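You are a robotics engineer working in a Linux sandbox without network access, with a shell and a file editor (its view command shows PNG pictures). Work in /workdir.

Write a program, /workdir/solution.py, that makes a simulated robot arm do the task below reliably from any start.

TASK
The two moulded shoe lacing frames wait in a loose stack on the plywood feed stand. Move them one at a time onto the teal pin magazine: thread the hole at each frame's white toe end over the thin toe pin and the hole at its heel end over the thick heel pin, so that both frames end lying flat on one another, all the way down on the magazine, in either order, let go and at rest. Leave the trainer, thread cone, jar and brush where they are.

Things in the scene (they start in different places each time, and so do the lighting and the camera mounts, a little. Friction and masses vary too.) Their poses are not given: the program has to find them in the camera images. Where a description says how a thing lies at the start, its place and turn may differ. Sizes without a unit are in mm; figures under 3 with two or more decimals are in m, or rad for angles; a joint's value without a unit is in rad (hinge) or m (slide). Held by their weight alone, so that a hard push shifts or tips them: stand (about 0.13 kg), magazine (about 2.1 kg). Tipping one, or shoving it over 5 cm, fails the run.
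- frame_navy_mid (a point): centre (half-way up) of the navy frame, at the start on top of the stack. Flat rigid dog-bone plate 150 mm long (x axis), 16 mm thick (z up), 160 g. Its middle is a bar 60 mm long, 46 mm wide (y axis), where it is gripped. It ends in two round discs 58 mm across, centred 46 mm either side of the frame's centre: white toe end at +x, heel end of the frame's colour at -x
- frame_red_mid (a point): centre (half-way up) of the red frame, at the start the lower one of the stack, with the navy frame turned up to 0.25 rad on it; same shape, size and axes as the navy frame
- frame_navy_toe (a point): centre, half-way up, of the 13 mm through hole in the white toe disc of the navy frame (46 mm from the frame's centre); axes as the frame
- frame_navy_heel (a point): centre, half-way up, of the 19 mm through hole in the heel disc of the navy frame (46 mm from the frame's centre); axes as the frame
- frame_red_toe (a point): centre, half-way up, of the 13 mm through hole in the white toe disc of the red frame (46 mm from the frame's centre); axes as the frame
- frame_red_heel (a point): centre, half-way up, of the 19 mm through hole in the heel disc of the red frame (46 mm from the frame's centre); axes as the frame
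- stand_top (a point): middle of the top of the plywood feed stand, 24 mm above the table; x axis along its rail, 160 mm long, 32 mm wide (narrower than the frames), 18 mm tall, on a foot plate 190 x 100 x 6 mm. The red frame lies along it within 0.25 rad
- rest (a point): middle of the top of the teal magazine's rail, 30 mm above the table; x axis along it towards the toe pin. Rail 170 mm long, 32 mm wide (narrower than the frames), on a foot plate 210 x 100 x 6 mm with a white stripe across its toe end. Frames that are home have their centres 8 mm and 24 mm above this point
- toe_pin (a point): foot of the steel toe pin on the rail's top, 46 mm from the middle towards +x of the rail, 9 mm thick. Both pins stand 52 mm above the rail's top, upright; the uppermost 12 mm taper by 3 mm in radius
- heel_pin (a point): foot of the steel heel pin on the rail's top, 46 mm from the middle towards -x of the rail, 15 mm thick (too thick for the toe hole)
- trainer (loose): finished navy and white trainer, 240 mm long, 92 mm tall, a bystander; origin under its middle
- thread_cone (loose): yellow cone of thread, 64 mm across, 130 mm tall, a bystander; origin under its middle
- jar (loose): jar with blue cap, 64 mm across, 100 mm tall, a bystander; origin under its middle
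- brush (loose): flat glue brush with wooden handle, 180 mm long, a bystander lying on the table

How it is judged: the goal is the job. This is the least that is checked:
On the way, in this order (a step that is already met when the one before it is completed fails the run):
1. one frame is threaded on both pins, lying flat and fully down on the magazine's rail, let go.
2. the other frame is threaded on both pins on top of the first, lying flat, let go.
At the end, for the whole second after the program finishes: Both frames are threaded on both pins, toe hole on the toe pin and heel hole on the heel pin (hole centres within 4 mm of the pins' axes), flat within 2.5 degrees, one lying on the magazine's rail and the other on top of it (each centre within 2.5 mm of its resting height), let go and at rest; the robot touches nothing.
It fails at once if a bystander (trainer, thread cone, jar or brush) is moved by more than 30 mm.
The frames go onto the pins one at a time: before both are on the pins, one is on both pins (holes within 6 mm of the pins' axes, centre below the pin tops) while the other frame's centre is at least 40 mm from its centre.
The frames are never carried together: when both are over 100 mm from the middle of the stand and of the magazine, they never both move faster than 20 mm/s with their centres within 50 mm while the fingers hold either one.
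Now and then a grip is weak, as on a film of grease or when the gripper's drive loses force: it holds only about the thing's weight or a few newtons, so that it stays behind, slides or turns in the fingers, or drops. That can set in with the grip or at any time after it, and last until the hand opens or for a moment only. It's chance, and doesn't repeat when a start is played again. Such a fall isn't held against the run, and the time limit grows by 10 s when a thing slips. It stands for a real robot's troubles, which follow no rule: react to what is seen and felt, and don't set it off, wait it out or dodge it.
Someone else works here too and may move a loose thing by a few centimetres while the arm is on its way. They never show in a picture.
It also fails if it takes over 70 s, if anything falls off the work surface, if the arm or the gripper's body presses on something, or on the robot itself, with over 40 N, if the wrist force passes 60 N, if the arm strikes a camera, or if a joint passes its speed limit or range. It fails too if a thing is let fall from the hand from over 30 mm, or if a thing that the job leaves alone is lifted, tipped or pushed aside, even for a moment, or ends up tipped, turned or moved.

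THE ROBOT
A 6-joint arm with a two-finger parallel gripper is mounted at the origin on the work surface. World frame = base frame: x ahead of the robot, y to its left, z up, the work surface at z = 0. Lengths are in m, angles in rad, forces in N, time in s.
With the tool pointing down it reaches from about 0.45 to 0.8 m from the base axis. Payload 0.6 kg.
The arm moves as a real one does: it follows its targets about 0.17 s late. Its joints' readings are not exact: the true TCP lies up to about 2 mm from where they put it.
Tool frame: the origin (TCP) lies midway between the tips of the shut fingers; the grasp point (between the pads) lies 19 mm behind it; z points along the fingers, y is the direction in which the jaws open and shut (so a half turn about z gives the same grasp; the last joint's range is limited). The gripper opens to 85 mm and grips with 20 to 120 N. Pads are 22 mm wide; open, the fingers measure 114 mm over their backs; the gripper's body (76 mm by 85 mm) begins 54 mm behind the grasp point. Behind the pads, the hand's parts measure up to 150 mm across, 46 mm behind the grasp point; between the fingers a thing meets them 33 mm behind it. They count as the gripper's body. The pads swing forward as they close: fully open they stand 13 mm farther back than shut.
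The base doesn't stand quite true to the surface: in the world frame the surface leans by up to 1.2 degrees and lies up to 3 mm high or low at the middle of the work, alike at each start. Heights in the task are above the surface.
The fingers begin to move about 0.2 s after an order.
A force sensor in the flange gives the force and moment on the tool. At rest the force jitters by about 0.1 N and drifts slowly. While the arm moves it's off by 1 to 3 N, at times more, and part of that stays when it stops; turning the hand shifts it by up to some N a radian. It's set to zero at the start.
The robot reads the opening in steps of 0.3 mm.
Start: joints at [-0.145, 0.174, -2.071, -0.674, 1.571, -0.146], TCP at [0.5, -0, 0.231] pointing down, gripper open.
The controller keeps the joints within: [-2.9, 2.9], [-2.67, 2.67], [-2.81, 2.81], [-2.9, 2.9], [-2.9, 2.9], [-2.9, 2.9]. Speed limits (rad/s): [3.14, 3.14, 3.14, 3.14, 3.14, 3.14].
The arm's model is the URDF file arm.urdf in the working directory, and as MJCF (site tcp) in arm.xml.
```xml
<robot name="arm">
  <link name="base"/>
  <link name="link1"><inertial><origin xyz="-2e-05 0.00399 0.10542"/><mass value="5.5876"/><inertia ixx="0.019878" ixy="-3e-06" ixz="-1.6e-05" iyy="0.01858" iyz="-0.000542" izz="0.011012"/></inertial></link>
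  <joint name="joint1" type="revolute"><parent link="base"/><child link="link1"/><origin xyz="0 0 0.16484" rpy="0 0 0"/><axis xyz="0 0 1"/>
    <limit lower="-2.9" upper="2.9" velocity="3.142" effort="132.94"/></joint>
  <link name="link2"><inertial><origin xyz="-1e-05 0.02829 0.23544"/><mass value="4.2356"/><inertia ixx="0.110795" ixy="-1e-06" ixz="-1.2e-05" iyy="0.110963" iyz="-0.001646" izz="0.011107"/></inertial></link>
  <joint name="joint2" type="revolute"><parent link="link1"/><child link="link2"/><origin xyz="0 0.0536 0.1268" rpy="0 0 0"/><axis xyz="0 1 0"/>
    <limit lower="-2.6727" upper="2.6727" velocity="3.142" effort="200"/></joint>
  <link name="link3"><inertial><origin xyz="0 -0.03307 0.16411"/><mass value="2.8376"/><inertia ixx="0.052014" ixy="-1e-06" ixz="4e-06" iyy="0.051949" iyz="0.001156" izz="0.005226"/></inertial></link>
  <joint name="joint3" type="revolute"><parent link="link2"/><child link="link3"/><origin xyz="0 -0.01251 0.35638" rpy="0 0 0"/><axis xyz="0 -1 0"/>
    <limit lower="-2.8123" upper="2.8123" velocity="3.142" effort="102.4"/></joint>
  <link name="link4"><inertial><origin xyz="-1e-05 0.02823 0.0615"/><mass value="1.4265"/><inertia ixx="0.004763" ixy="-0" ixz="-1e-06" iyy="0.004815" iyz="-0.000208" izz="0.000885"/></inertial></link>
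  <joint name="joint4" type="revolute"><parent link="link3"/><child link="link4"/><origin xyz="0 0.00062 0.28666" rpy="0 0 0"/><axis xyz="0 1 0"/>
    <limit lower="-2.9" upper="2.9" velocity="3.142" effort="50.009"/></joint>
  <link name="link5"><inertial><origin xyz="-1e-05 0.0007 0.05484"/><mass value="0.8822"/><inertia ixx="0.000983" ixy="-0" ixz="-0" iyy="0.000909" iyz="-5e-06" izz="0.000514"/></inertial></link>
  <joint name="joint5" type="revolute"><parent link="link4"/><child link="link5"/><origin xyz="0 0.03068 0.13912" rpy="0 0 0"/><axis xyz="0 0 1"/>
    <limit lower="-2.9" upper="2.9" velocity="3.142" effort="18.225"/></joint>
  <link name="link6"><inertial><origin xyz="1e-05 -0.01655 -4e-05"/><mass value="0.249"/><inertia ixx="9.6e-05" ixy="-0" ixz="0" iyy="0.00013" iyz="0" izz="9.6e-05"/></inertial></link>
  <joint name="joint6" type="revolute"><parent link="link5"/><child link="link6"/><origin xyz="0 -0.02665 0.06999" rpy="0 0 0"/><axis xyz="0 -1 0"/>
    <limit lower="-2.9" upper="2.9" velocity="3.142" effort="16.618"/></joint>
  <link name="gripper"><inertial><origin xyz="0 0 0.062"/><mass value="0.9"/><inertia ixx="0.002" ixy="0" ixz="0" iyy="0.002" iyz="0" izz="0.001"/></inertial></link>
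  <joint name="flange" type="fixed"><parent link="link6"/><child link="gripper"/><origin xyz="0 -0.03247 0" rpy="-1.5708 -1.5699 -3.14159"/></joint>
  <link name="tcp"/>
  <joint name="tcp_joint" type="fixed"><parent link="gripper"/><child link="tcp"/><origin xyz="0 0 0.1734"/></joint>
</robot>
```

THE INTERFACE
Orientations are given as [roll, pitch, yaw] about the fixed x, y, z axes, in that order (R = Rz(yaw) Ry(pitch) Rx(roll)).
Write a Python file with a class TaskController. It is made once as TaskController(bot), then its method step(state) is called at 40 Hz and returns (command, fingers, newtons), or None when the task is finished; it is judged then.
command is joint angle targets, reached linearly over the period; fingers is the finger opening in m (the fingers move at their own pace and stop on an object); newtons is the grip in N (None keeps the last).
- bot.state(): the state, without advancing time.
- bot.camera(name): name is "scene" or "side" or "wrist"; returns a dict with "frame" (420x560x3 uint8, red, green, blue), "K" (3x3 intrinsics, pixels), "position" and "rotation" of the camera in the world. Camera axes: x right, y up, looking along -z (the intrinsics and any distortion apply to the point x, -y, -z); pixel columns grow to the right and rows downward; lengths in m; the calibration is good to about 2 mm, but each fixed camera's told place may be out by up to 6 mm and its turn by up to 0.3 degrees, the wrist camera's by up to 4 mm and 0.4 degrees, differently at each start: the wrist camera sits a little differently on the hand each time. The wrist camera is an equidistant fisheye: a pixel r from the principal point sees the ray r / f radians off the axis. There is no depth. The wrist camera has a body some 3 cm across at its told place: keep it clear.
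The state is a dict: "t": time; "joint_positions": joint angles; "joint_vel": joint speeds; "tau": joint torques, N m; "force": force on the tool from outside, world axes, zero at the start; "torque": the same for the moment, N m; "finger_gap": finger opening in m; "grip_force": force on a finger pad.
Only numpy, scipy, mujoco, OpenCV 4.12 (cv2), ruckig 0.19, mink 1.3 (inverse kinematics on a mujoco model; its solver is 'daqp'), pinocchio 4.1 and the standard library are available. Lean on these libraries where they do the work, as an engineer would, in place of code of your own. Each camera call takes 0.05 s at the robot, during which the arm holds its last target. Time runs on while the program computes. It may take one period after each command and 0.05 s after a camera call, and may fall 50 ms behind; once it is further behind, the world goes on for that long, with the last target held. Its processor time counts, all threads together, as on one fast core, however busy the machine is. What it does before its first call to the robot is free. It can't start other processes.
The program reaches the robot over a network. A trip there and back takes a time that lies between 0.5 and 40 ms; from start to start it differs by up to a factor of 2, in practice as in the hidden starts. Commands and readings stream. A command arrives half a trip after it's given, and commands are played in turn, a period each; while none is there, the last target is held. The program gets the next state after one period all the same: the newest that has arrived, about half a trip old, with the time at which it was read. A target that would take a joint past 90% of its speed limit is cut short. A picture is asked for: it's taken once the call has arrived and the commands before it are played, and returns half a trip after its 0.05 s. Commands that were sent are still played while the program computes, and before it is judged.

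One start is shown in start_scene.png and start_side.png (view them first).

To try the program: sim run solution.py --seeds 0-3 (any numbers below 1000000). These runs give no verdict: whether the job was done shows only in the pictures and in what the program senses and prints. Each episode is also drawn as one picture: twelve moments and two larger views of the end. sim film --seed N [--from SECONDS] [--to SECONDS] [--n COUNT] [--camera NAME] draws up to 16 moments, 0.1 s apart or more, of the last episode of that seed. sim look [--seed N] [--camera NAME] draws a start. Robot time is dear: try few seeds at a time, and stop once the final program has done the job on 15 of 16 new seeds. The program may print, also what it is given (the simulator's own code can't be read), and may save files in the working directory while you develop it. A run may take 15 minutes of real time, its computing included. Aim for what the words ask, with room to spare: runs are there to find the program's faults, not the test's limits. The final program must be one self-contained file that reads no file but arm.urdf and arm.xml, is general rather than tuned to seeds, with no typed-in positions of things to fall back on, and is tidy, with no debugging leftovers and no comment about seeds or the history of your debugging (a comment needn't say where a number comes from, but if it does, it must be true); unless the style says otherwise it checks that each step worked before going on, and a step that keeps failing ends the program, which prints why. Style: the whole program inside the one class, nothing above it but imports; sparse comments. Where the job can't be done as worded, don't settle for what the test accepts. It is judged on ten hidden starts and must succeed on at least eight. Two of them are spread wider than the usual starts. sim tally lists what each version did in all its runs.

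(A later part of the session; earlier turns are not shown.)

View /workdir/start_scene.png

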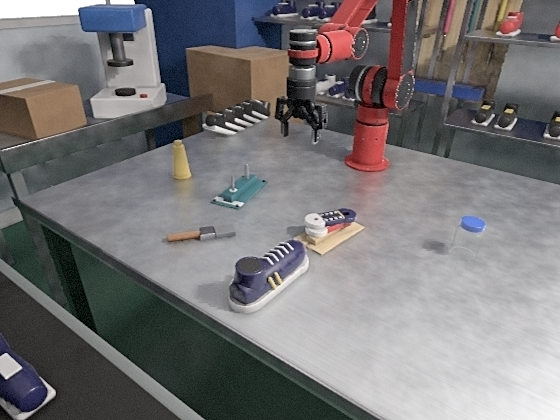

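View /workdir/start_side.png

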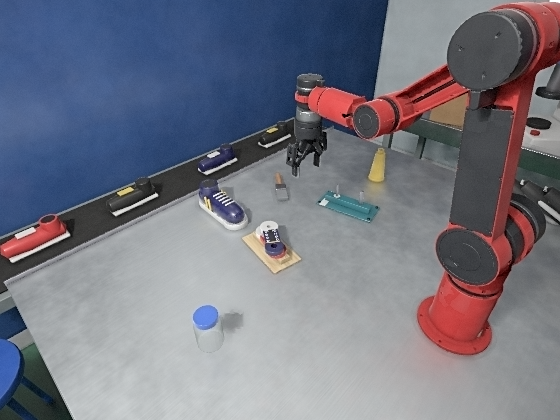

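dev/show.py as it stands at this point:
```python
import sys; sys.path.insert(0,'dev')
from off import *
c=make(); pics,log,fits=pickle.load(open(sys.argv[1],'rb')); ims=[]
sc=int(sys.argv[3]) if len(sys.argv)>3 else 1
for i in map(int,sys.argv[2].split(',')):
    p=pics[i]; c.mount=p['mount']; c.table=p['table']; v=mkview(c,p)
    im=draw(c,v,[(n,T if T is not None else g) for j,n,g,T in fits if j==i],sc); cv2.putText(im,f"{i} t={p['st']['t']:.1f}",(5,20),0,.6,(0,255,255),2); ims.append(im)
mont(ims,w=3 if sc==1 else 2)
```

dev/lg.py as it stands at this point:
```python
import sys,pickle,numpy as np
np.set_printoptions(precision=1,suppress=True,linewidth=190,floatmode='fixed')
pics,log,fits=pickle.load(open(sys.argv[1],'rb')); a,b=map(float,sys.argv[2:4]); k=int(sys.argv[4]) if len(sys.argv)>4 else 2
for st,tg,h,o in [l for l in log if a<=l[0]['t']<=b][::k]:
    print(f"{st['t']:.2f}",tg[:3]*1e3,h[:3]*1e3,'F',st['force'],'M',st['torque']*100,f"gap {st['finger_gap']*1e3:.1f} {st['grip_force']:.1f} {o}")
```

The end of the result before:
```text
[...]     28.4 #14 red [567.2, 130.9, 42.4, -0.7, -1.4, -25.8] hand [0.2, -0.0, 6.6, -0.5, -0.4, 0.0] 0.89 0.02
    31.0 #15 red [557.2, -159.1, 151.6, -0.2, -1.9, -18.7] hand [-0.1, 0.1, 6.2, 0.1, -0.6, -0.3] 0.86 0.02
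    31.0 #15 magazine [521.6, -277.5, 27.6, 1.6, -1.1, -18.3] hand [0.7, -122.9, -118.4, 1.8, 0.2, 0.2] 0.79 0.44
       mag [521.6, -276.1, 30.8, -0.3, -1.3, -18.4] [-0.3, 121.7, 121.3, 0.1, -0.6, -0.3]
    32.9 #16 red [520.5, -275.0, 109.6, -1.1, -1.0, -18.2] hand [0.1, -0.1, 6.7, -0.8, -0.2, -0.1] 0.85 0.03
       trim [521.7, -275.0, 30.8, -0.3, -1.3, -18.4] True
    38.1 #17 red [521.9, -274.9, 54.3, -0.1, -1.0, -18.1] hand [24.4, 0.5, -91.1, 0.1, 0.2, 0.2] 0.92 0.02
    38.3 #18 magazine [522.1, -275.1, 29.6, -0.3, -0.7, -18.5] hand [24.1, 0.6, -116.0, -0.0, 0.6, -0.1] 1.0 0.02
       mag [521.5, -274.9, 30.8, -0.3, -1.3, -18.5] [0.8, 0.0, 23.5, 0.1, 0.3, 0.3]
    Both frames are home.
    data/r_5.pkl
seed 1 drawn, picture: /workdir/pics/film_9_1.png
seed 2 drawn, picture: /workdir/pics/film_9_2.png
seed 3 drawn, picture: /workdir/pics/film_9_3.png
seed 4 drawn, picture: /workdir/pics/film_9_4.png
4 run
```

```bash
cd /workdir; python dev/show.py data/r_8.pkl 7,8 2; cp m1.png m2.png; python dev/show.py data/r_7.pkl 11,19 2;  cp m1.png m3.png; python dev/show.py data/r_6.pkl 15,16 2; python -c "
import cv2,numpy as np
cv2.imwrite('m1.png',np.vstack([cv2.imread(f'm{i}.png') for i in (2,3,1)]))"; python dev/lg.py data/r_8.pkl 26 28.2 2;  python dev/lg.py data/r_8.pkl 48.4 51.5 3; python dev/lg.py data/r_7.pkl 11 13 2
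```

View /workdir/m1.png

```text
26.05 [ 476.0 -309.5   42.6] [ 476.1 -309.5   42.9] F [1.1 0.5 0.5] M [2.2 0.7 1.0] gap 69.9 0.0 0.0
26.10 [ 476.0 -309.5   42.6] [ 476.1 -309.5   42.9] F [0.6 0.4 0.3] M [1.9 1.2 1.9] gap 69.9 0.0 0.0
26.15 [ 476.0 -309.5   42.6] [ 476.1 -309.5   42.8] F [0.7 0.7 0.1] M [2.0 1.1 1.5] gap 69.9 0.0 0.0
26.20 [ 476.0 -309.5   42.6] [ 476.1 -309.5   42.8] F [0.6 0.8 0.3] M [1.9 2.3 0.4] gap 69.9 0.0 0.0
26.25 [ 476.0 -309.5   42.6] [ 476.1 -309.5   42.7] F [0.8 0.6 0.0] M [1.0 1.0 1.3] gap 69.9 0.0 0.0
26.30 [ 476.0 -309.5   42.6] [ 476.1 -309.5   42.7] F [0.7 0.5 0.3] M [ 2.1 -0.2  1.4] gap 66.6 0.0 0.0
26.35 [ 476.0 -309.5   42.6] [ 476.1 -309.5   42.7] F [0.8 0.4 0.4] M [1.4 1.5 1.2] gap 59.5 0.0 0.0
26.40 [ 476.0 -309.5   42.6] [ 476.0 -309.5   42.7] F [0.9 0.8 0.2] M [1.2 1.7 1.0] gap 52.1 0.0 0.0
26.45 [ 476.0 -309.5   42.6] [ 476.2 -309.6   43.0] F [ 1.8 -0.5  0.9] M [-22.0 -27.3   1.1] gap 45.3 32.1 0.0
26.50 [ 476.0 -309.5   42.6] [ 476.5 -309.8   43.0] F [ 1.6  0.2 -0.9] M [ -4.6 -10.1   1.0] gap 45.3 32.5 0.0
26.55 [ 476.0 -309.5   42.6] [ 476.3 -309.7   42.9] F [ 0.4  0.1 -0.4] M [1.8 4.1 0.7] gap 45.3 32.6 0.0
26.60 [ 476.0 -309.5   43.1] [ 476.3 -309.7   42.9] F [0.3 0.7 0.6] M [ 7.1 12.5  1.2] gap 45.3 32.7 0.0
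26.65 [ 476.0 -309.4   44.7] [ 476.3 -309.7   42.9] F [0.1 0.6 1.6] M [12.2 15.1  1.8] gap 45.3 32.8 0.0
26.70 [ 475.9 -309.4   46.7] [ 476.3 -309.7   42.9] F [ 0.5  0.3 -0.1] M [1.1 2.9 2.8] gap 45.3 25.1 0.0
26.75 [ 475.9 -309.3   48.7] [ 476.1 -309.6   42.8] F [ 0.9 -0.1 -0.3] M [-1.3 -4.9  0.8] gap 45.9 5.9 0.0
26.80 [ 475.8 -309.3   50.7] [ 475.7 -309.3   43.2] F [ 0.1 -0.0 -0.4] M [-0.2  2.1  1.2] gap 45.9 4.8 0.0
26.85 [ 475.8 -309.2   52.7] [ 475.8 -309.2   44.6] F [ 0.2  1.0 -0.3] M [12.1  2.3  0.9] gap 45.9 4.4 0.0
26.90 [ 475.8 -309.2   54.7] [ 476.0 -309.3   46.7] F [0.3 1.5 0.3] M [10.1  3.6  1.3] gap 45.9 4.0 0.0
26.95 [ 475.7 -309.1   56.6] [ 476.0 -309.4   48.8] F [ 0.4  1.4 -0.3] M [11.5  4.3  1.3] gap 45.9 3.5 0.0
27.00 [ 475.7 -309.1   57.5] [ 476.0 -309.4   50.9] F [ 0.8  1.0 -0.1] M [9.5 3.1 1.9] gap 45.9 3.0 0.0
27.05 [ 475.7 -309.1   57.6] [ 476.0 -309.3   52.9] F [0.3 1.5 0.4] M [9.8 3.3 0.5] gap 45.9 2.5 0.0
27.10 [ 475.7 -309.1   57.6] [ 476.1 -309.4   54.8] F [ 0.4  0.7 -0.4] M [10.0  2.5  0.9] gap 45.9 3.9 0.0
27.15 [ 475.7 -309.1   57.6] [ 476.1 -309.4   56.2] F [ 0.4  0.4 -0.3] M [9.3 4.5 0.6] gap 45.3 4.3 0.0
27.20 [ 475.7 -309.1   57.6] [ 476.5 -309.4   57.4] F [1.3 2.1 1.3] M [21.7 -2.5  1.7] gap 37.9 0.8 0.0
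27.25 [ 475.7 -309.1   57.6] [ 476.6 -309.6   58.1] F [-0.0  2.3  3.8] M [24.6  7.9  1.9] gap 30.2 2.8 0.0
27.30 [ 475.7 -309.1   57.6] [ 476.9 -309.8   58.7] F [0.3 2.2 4.4] M [22.7  7.3  0.9] gap 22.2 3.2 0.0
27.35 [ 475.7 -309.1   57.6] [ 476.9 -309.7   58.9] F [-0.4  2.9  7.1] M [37.9 12.8  1.4] gap 13.9 4.7 0.0
27.40 [ 475.7 -309.1   57.6] [ 476.8 -309.8   58.9] F [0.7 1.8 5.1] M [2.6 3.1 1.3] gap 5.9 3.2 0.0
27.45 [ 475.7 -309.1   57.6] [ 476.5 -310.1   58.8] F [0.2 0.9 4.2] M [2.8 6.5 0.9] gap 0.3 2.6 0.0
27.50 [ 475.7 -309.1   57.6] [ 476.6 -310.0   58.8] F [0.0 0.7 4.6] M [0.1 5.1 1.2] gap 0.0 2.4 0.0
27.55 [ 475.7 -309.1   57.6] [ 476.6 -309.9   58.8] F [0.6 0.8 4.9] M [ 1.4 -1.9  0.9] gap -0.0 2.5 0.0
27.60 [ 475.7 -309.1   57.6] [ 476.5 -309.9   58.8] F [0.6 0.8 5.2] M [ 2.9 -0.6  1.5] gap -0.0 2.7 0.0
27.65 [ 475.7 -309.1   57.6] [ 476.5 -309.9   58.8] F [0.3 0.6 4.9] M [-2.0  2.7  1.8] gap -0.0 2.7 0.0
27.70 [ 475.7 -309.1   57.6] [ 476.5 -309.9   58.8] F [0.4 0.8 5.3] M [3.6 1.7 1.6] gap -0.0 2.8 0.0
27.75 [ 475.7 -309.1   57.6] [ 476.5 -309.9   58.8] F [0.4 0.9 5.4] M [0.3 2.5 0.5] gap -0.0 2.7 0.0
27.80 [ 475.7 -309.1   57.6] [ 476.5 -309.9   58.8] F [0.4 1.0 5.0] M [1.9 1.6 1.7] gap -0.0 2.8 0.0
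27.85 [ 475.7 -309.1   57.6] [ 476.5 -309.9   58.8] F [0.2 1.1 5.4] M [-0.4  1.2  1.5] gap -0.0 2.7 0.0
27.90 [ 475.7 -309.1   57.6] [ 476.5 -309.9   58.8] F [0.3 0.7 5.3] M [1.0 2.1 1.8] gap -0.0 2.8 0.0
27.95 [ 475.7 -309.1   57.6] [ 476.5 -309.9   58.8] F [0.2 0.9 5.1] M [0.9 1.1 1.8] gap -0.0 2.7 0.0
28.00 [ 475.7 -309.1   57.6] [ 476.5 -309.9   58.8] F [0.3 0.8 5.6] M [1.2 1.9 1.8] gap -0.0 2.7 0.0
28.05 [ 475.7 -309.1   57.6] [ 476.5 -309.9   58.8] F [0.7 1.0 5.5] M [0.2 2.5 0.8] gap -0.0 2.7 0.0
28.17 [ 475.7 -309.1   57.6] [ 476.5 -309.9   58.8] F [0.4 0.9 5.5] M [0.8 1.9 1.6] gap -0.0 2.7 0.07
48.42 [ 475.2 -309.0   42.6] [ 475.3 -309.0   42.8] F [0.8 0.7 0.8] M [ 2.2 -0.2  0.7] gap 69.6 0.0 0.0
48.49 [ 475.2 -309.0   42.6] [ 475.3 -309.0   42.7] F [0.5 0.9 0.6] M [ 2.9 -0.1  1.4] gap 59.5 0.0 0.0
48.57 [ 475.2 -309.0   42.6] [ 475.2 -309.0   42.7] F [0.7 0.2 0.8] M [0.9 0.8 3.2] gap 48.2 0.0 0.0
48.64 [ 475.2 -309.0   42.6] [ 475.6 -309.3   43.0] F [ 1.5 -0.3 -0.4] M [-5.3 -9.4  2.6] gap 45.3 32.4 0.0
48.72 [ 475.2 -309.0   42.8] [ 475.5 -309.2   42.9] F [-0.3  0.9  2.4] M [11.5 16.2  0.6] gap 45.3 32.8 0.0
48.79 [ 475.1 -308.9   44.8] [ 475.5 -309.2   42.9] F [0.2 0.9 1.7] M [12.5 14.0  1.8] gap 45.3 32.7 0.0
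48.87 [ 475.1 -308.8   47.8] [ 475.5 -309.2   42.9] F [0.9 0.7 1.5] M [-2.3 -3.2  1.8] gap 45.3 32.7 0.0
48.94 [ 475.0 -308.8   50.8] [ 474.8 -308.6   43.0] F [ 0.3  0.4 -1.6] M [2.6 1.6 0.3] gap 45.3 32.4 0.0
49.02 [ 475.0 -308.7   53.8] [ 474.5 -308.4   44.9] F [ 0.7  0.2 -2.3] M [2.9 3.4 0.7] gap 45.3 32.4 0.0
49.09 [ 474.9 -308.6   56.6] [ 475.0 -308.8   48.5] F [ 0.8  0.4 -1.1] M [0.6 1.8 1.8] gap 45.3 32.4 0.0
49.17 [ 474.9 -308.6   57.6] [ 475.1 -308.8   51.8] F [ 0.8  0.5 -1.8] M [1.0 1.3 1.0] gap 45.3 32.2 0.0
49.24 [ 474.9 -308.6   57.6] [ 475.1 -308.8   54.6] F [ 0.9  0.8 -1.7] M [2.8 2.4 0.4] gap 45.6 19.0 0.0
49.32 [ 474.9 -308.6   57.6] [ 475.3 -309.0   56.7] F [ 1.4  0.1 -3.5] M [-1.3  0.4  0.9] gap 44.7 37.2 0.0
49.39 [ 474.9 -308.6   57.6] [ 474.9 -308.7   57.0] F [ 0.7  0.1 -2.2] M [3.2 3.4 0.4] gap 44.7 36.0 0.0
49.60 [ 475.0 -308.6   57.1] [ 474.8 -308.5   57.3] F [ 0.8  0.5 -2.2] M [2.2 3.3 1.1] gap 44.7 36.0 0.0
49.67 [ 475.0 -308.6   56.0] [ 474.8 -308.6   57.3] F [ 0.7  0.3 -1.8] M [1.2 2.2 1.1] gap 44.7 36.0 0.0
49.75 [ 475.1 -308.7   54.9] [ 475.0 -308.4   57.4] F [ 0.9 -0.0 -2.0] M [4.4 3.7 0.4] gap 44.7 36.0 0.0
49.83 [ 475.2 -308.7   53.7] [ 475.4 -308.7   57.3] F [ 1.0  0.1 -1.2] M [-0.1  1.4  0.8] gap 44.7 36.0 0.0
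49.90 [ 475.2 -308.7   52.6] [ 475.3 -308.7   56.1] F [ 0.5  0.4 -0.9] M [1.2 3.1 1.7] gap 44.7 36.0 0.0
49.98 [ 475.3 -308.8   51.5] [ 475.1 -308.6   54.7] F [ 0.2  0.8 -1.5] M [1.6 4.1 0.5] gap 44.7 36.0 0.0
50.05 [ 475.4 -308.8   50.4] [ 475.2 -308.7   53.4] F [ 0.5  0.5 -1.2] M [0.8 2.7 1.2] gap 44.7 36.0 0.0
50.12 [ 475.4 -308.8   50.1] [ 475.3 -308.8   52.3] F [ 0.4  0.7 -1.2] M [0.5 3.9 1.2] gap 44.7 36.0 0.0
50.20 [ 475.4 -308.8   50.1] [ 475.2 -308.8   51.1] F [ 0.0  0.3 -1.3] M [0.3 4.6 1.7] gap 44.7 36.0 0.0
50.27 [ 475.4 -308.8   50.1] [ 475.1 -308.8   50.3] F [ 0.5  0.7 -1.3] M [1.0 4.3 0.8] gap 44.7 36.0 0.07
50.35 [ 475.4 -308.8   50.1] [ 475.3 -308.8   50.2] F [ 0.4  0.6 -1.1] M [-0.2  4.5  1.3] gap 44.7 36.0 0.07
50.42 [ 475.4 -308.8   50.1] [ 475.5 -308.9   50.3] F [ 0.3  0.5 -0.9] M [0.5 5.1 1.6] gap 44.7 36.0 0.07
50.50 [ 475.4 -308.8   50.1] [ 475.5 -308.8   50.2] F [ 0.6  0.6 -0.6] M [2.0 5.2 0.6] gap 45.3 20.4 0.07
50.58 [ 475.4 -308.8   50.1] [ 476.0 -309.2   50.8] F [0.4 0.4 1.4] M [-0.7  0.8  1.4] gap 55.6 0.0 0.07
50.65 [ 475.4 -308.8   50.1] [ 475.8 -309.1   50.6] F [0.5 0.5 0.7] M [1.3 3.4 1.7] gap 66.3 0.0 0.07
50.73 [ 475.4 -308.8   51.4] [ 475.8 -309.1   50.7] F [0.2 0.2 1.1] M [0.9 3.4 1.5] gap 69.9 0.0 0.07
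50.80 [ 475.1 -308.8   56.7] [ 475.8 -309.1   50.6] F [0.6 0.4 0.9] M [0.7 3.0 0.3] gap 69.9 0.0 0.07
50.88 [ 474.8 -308.7   64.5] [ 475.0 -308.5   50.5] F [ 0.7  0.7 -0.1] M [1.1 3.9 1.0] gap 69.9 0.0 0.07
50.95 [ 474.5 -308.7   71.5] [ 474.4 -308.1   53.5] F [ 0.8  0.4 -0.5] M [1.6 4.2 0.8] gap 69.9 0.0 0.07
51.02 [ 474.3 -308.7   74.7] [ 474.7 -308.6   60.2] F [0.2 0.8 0.0] M [0.8 4.5 1.2] gap 69.9 0.0 0.07
51.10 [ 474.3 -308.7   75.0] [ 475.2 -309.2   67.6] F [0.5 0.9 0.1] M [0.5 4.4 0.7] gap 69.9 0.0 0.07
51.17 [ 474.1 -308.7   75.6] [ 475.3 -309.4   72.5] F [0.2 0.8 0.8] M [-0.3  3.9 -0.1] gap 69.9 0.0 0.07
51.25 [ 472.7 -308.8   79.5] [ 474.8 -309.1   74.2] F [ 0.3  0.4 -0.0] M [0.5 5.0 1.3] gap 69.9 0.0 0.07
51.33 [ 469.5 -309.1   88.9] [ 473.9 -308.4   74.7] F [ 0.6  0.9 -0.6] M [0.7 3.8 0.5] gap 69.9 0.0 0.07
51.40 [ 464.5 -309.4  103.2] [ 472.3 -307.9   77.2] F [ 1.1  0.6 -0.4] M [0.5 2.3 0.6] gap 69.9 0.0 0.07
51.48 [ 458.9 -309.8  119.3] [ 469.7 -308.1   84.0] F [ 1.0  0.7 -0.5] M [0.8 3.5 0.9] gap 69.9 0.0 0.07
11.01 [ 509.2 -267.8   42.3] [ 509.3 -267.9   42.5] F [ 0.3  0.0 -0.3] M [0.7 2.6 0.4] gap 67.5 0.0 0.0
11.06 [ 509.2 -267.8   42.3] [ 509.3 -267.9   42.4] F [-0.3 -0.2  0.0] M [0.9 2.2 0.1] gap 60.7 0.0 0.0
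11.11 [ 509.2 -267.8   42.3] [ 509.3 -267.8   42.4] F [-0.0 -0.4 -0.1] M [ 0.9  2.2 -0.0] gap 53.3 0.0 0.0
11.16 [ 509.2 -267.8   42.3] [ 509.3 -267.9   42.4] F [-1.0  0.4  3.9] M [-2.4  6.0  0.3] gap 45.9 5.2 0.0
11.21 [ 509.2 -267.8   42.3] [ 509.8 -268.2   42.9] F [ 1.1 -0.5  0.3] M [-5.4 -7.1  1.1] gap 45.3 32.2 0.0
11.26 [ 509.2 -267.8   42.3] [ 509.5 -268.0   42.6] F [ 0.0 -0.4 -0.9] M [ 2.4  1.5 -0.9] gap 45.3 32.3 0.0
11.31 [ 509.2 -267.8   42.4] [ 509.5 -268.0   42.6] F [-0.2 -0.3 -0.2] M [ 1.6  7.2 -0.1] gap 45.3 32.5 0.0
11.36 [ 509.2 -267.8   43.5] [ 509.5 -268.0   42.6] F [-0.4 -0.3  0.1] M [ 4.0  6.7 -0.3] gap 45.3 32.5 0.0
11.41 [ 509.2 -267.7   45.5] [ 509.5 -268.0   42.6] F [-0.2 -0.1  0.4] M [ 4.5  7.7 -0.7] gap 45.3 32.5 0.0
11.46 [ 509.2 -267.7   47.5] [ 509.5 -268.0   42.5] F [ 0.1 -0.8 -0.3] M [-0.6 -3.1 -0.4] gap 45.9 7.9 0.0
11.51 [ 509.1 -267.6   49.5] [ 509.2 -267.8   42.5] F [ 0.0 -0.3 -1.3] M [ 0.8 -1.5  0.0] gap 45.9 5.5 0.0
11.56 [ 509.1 -267.6   51.5] [ 508.8 -267.5   43.1] F [-0.3 -0.3 -1.9] M [ 1.4  4.3 -0.3] gap 45.9 5.3 0.0
11.61 [ 509.1 -267.5   53.5] [ 509.0 -267.6   44.9] F [ 0.0  0.2 -1.3] M [ 6.5  4.1 -0.6] gap 45.9 4.9 0.0
11.66 [ 509.1 -267.5   55.4] [ 509.3 -267.8   47.1] F [ 0.2 -0.3 -0.9] M [ 6.5  2.3 -0.7] gap 45.9 4.5 0.0
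11.71 [ 509.1 -267.4   56.9] [ 509.4 -267.9   49.3] F [-0.3  0.5 -0.7] M [5.9 3.2 0.3] gap 45.9 4.0 0.0
11.76 [ 509.1 -267.4   57.3] [ 509.3 -267.8   51.3] F [ 0.0 -0.2 -1.3] M [ 4.2  1.7 -0.1] gap 45.9 3.4 0.0
11.81 [ 509.1 -267.4   57.3] [ 509.3 -267.8   53.3] F [-0.6  0.3 -1.7] M [ 6.5  2.9 -0.6] gap 45.9 3.5 0.0
11.86 [ 509.1 -267.4   57.3] [ 509.4 -267.8   55.1] F [ 0.3  0.0 -1.6] M [6.3 2.5 0.1] gap 45.6 4.8 0.0
11.91 [ 509.1 -267.4   57.3] [ 509.6 -267.7   56.3] F [0.8 2.4 2.2] M [34.2 -0.7  0.9] gap 43.8 3.0 0.0
11.96 [ 509.1 -267.4   57.3] [ 510.0 -267.9   57.5] F [0.6 1.0 0.7] M [12.8 -1.5 -0.6] gap 35.8 1.0 0.0
12.01 [ 509.1 -267.4   57.3] [ 510.1 -268.1   58.2] F [-0.1  0.6  2.8] M [14.4  5.3 -0.0] gap 27.8 2.5 0.0
12.06 [ 509.1 -267.4   57.3] [ 510.4 -268.1   58.7] F [-0.0  1.3  5.0] M [26.2  1.4 -0.2] gap 19.8 3.6 0.0
12.11 [ 509.1 -267.4   57.3] [ 510.5 -268.1   58.8] F [1.2 2.2 5.3] M [15.7 -5.7  0.1] gap 11.8 3.2 0.0
12.16 [ 509.1 -267.4   57.3] [ 510.2 -268.6   58.8] F [-0.4 -0.9  4.0] M [-0.8  6.6  0.1] gap 3.8 2.4 0.0
12.21 [ 509.1 -267.4   57.3] [ 510.0 -268.5   58.7] F [-0.6  0.2  4.7] M [2.8 8.9 0.4] gap 0.0 2.6 0.0
12.26 [ 509.1 -267.4   57.3] [ 510.1 -268.3   58.6] F [ 0.5 -0.1  4.5] M [ 0.1  1.5 -1.4] gap 0.0 2.4 0.0
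12.31 [ 509.1 -267.4   57.3] [ 510.0 -268.4   58.6] F [ 0.3 -0.2  4.8] M [ 2.9  2.2 -0.7] gap -0.0 2.7 0.0
12.36 [ 509.1 -267.4   57.3] [ 510.0 -268.4   58.7] F [ 0.4 -0.4  4.9] M [-2.7  4.7 -1.1] gap -0.0 2.7 0.0
12.41 [ 509.1 -267.4   57.3] [ 510.0 -268.4   58.6] F [ 0.1 -0.7  5.0] M [ 1.9  4.1 -0.6] gap -0.0 2.8 0.0
12.46 [ 509.1 -267.4   57.3] [ 510.0 -268.3   58.6] F [-0.1 -0.6  4.9] M [ 1.9  3.4 -0.1] gap -0.0 2.8 0.0
12.51 [ 509.1 -267.4   57.3] [ 510.0 -268.3   58.6] F [-0.6 -0.1  4.9] M [1.5 3.6 0.1] gap -0.0 2.8 0.0
12.56 [ 509.1 -267.4   57.3] [ 510.0 -268.3   58.6] F [-0.1 -0.4  5.1] M [ 3.1  4.4 -0.1] gap -0.0 2.8 0.0
12.61 [ 509.1 -267.4   57.3] [ 510.0 -268.3   58.6] F [-0.1  0.0  4.7] M [ 1.4  3.7 -0.3] gap -0.0 2.8 0.0
12.66 [ 509.1 -267.4   57.3] [ 510.0 -268.3   58.6] F [ 0.1 -0.2  4.7] M [ 2.5  3.8 -0.3] gap -0.0 2.8 0.0
12.71 [ 509.1 -267.4   57.3] [ 510.0 -268.3   58.6] F [-0.1 -0.3  4.7] M [0.2 4.0 0.1] gap -0.0 2.8 0.0
12.76 [ 509.1 -267.4   57.3] [ 510.0 -268.3   58.6] F [-0.5 -0.0  5.0] M [0.9 4.2 0.3] gap -0.0 2.8 0.0
12.81 [ 509.1 -267.4   57.3] [ 510.0 -268.3   58.6] F [-0.0 -0.2  5.0] M [ 0.8  2.5 -0.7] gap -0.0 2.8 0.0
12.94 [ 509.1 -267.4   57.3] [ 510.0 -268.3   58.6] F [ 0.2 -0.2  4.9] M [ 1.4  3.4 -0.3] gap -0.0 2.8 0.07
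12.99 [ 509.1 -267.4   57.3] [ 510.0 -268.3   58.6] F [-0.1 -0.2  4.7] M [ 1.8  4.5 -0.5] gap -0.0 2.8 0.07
```

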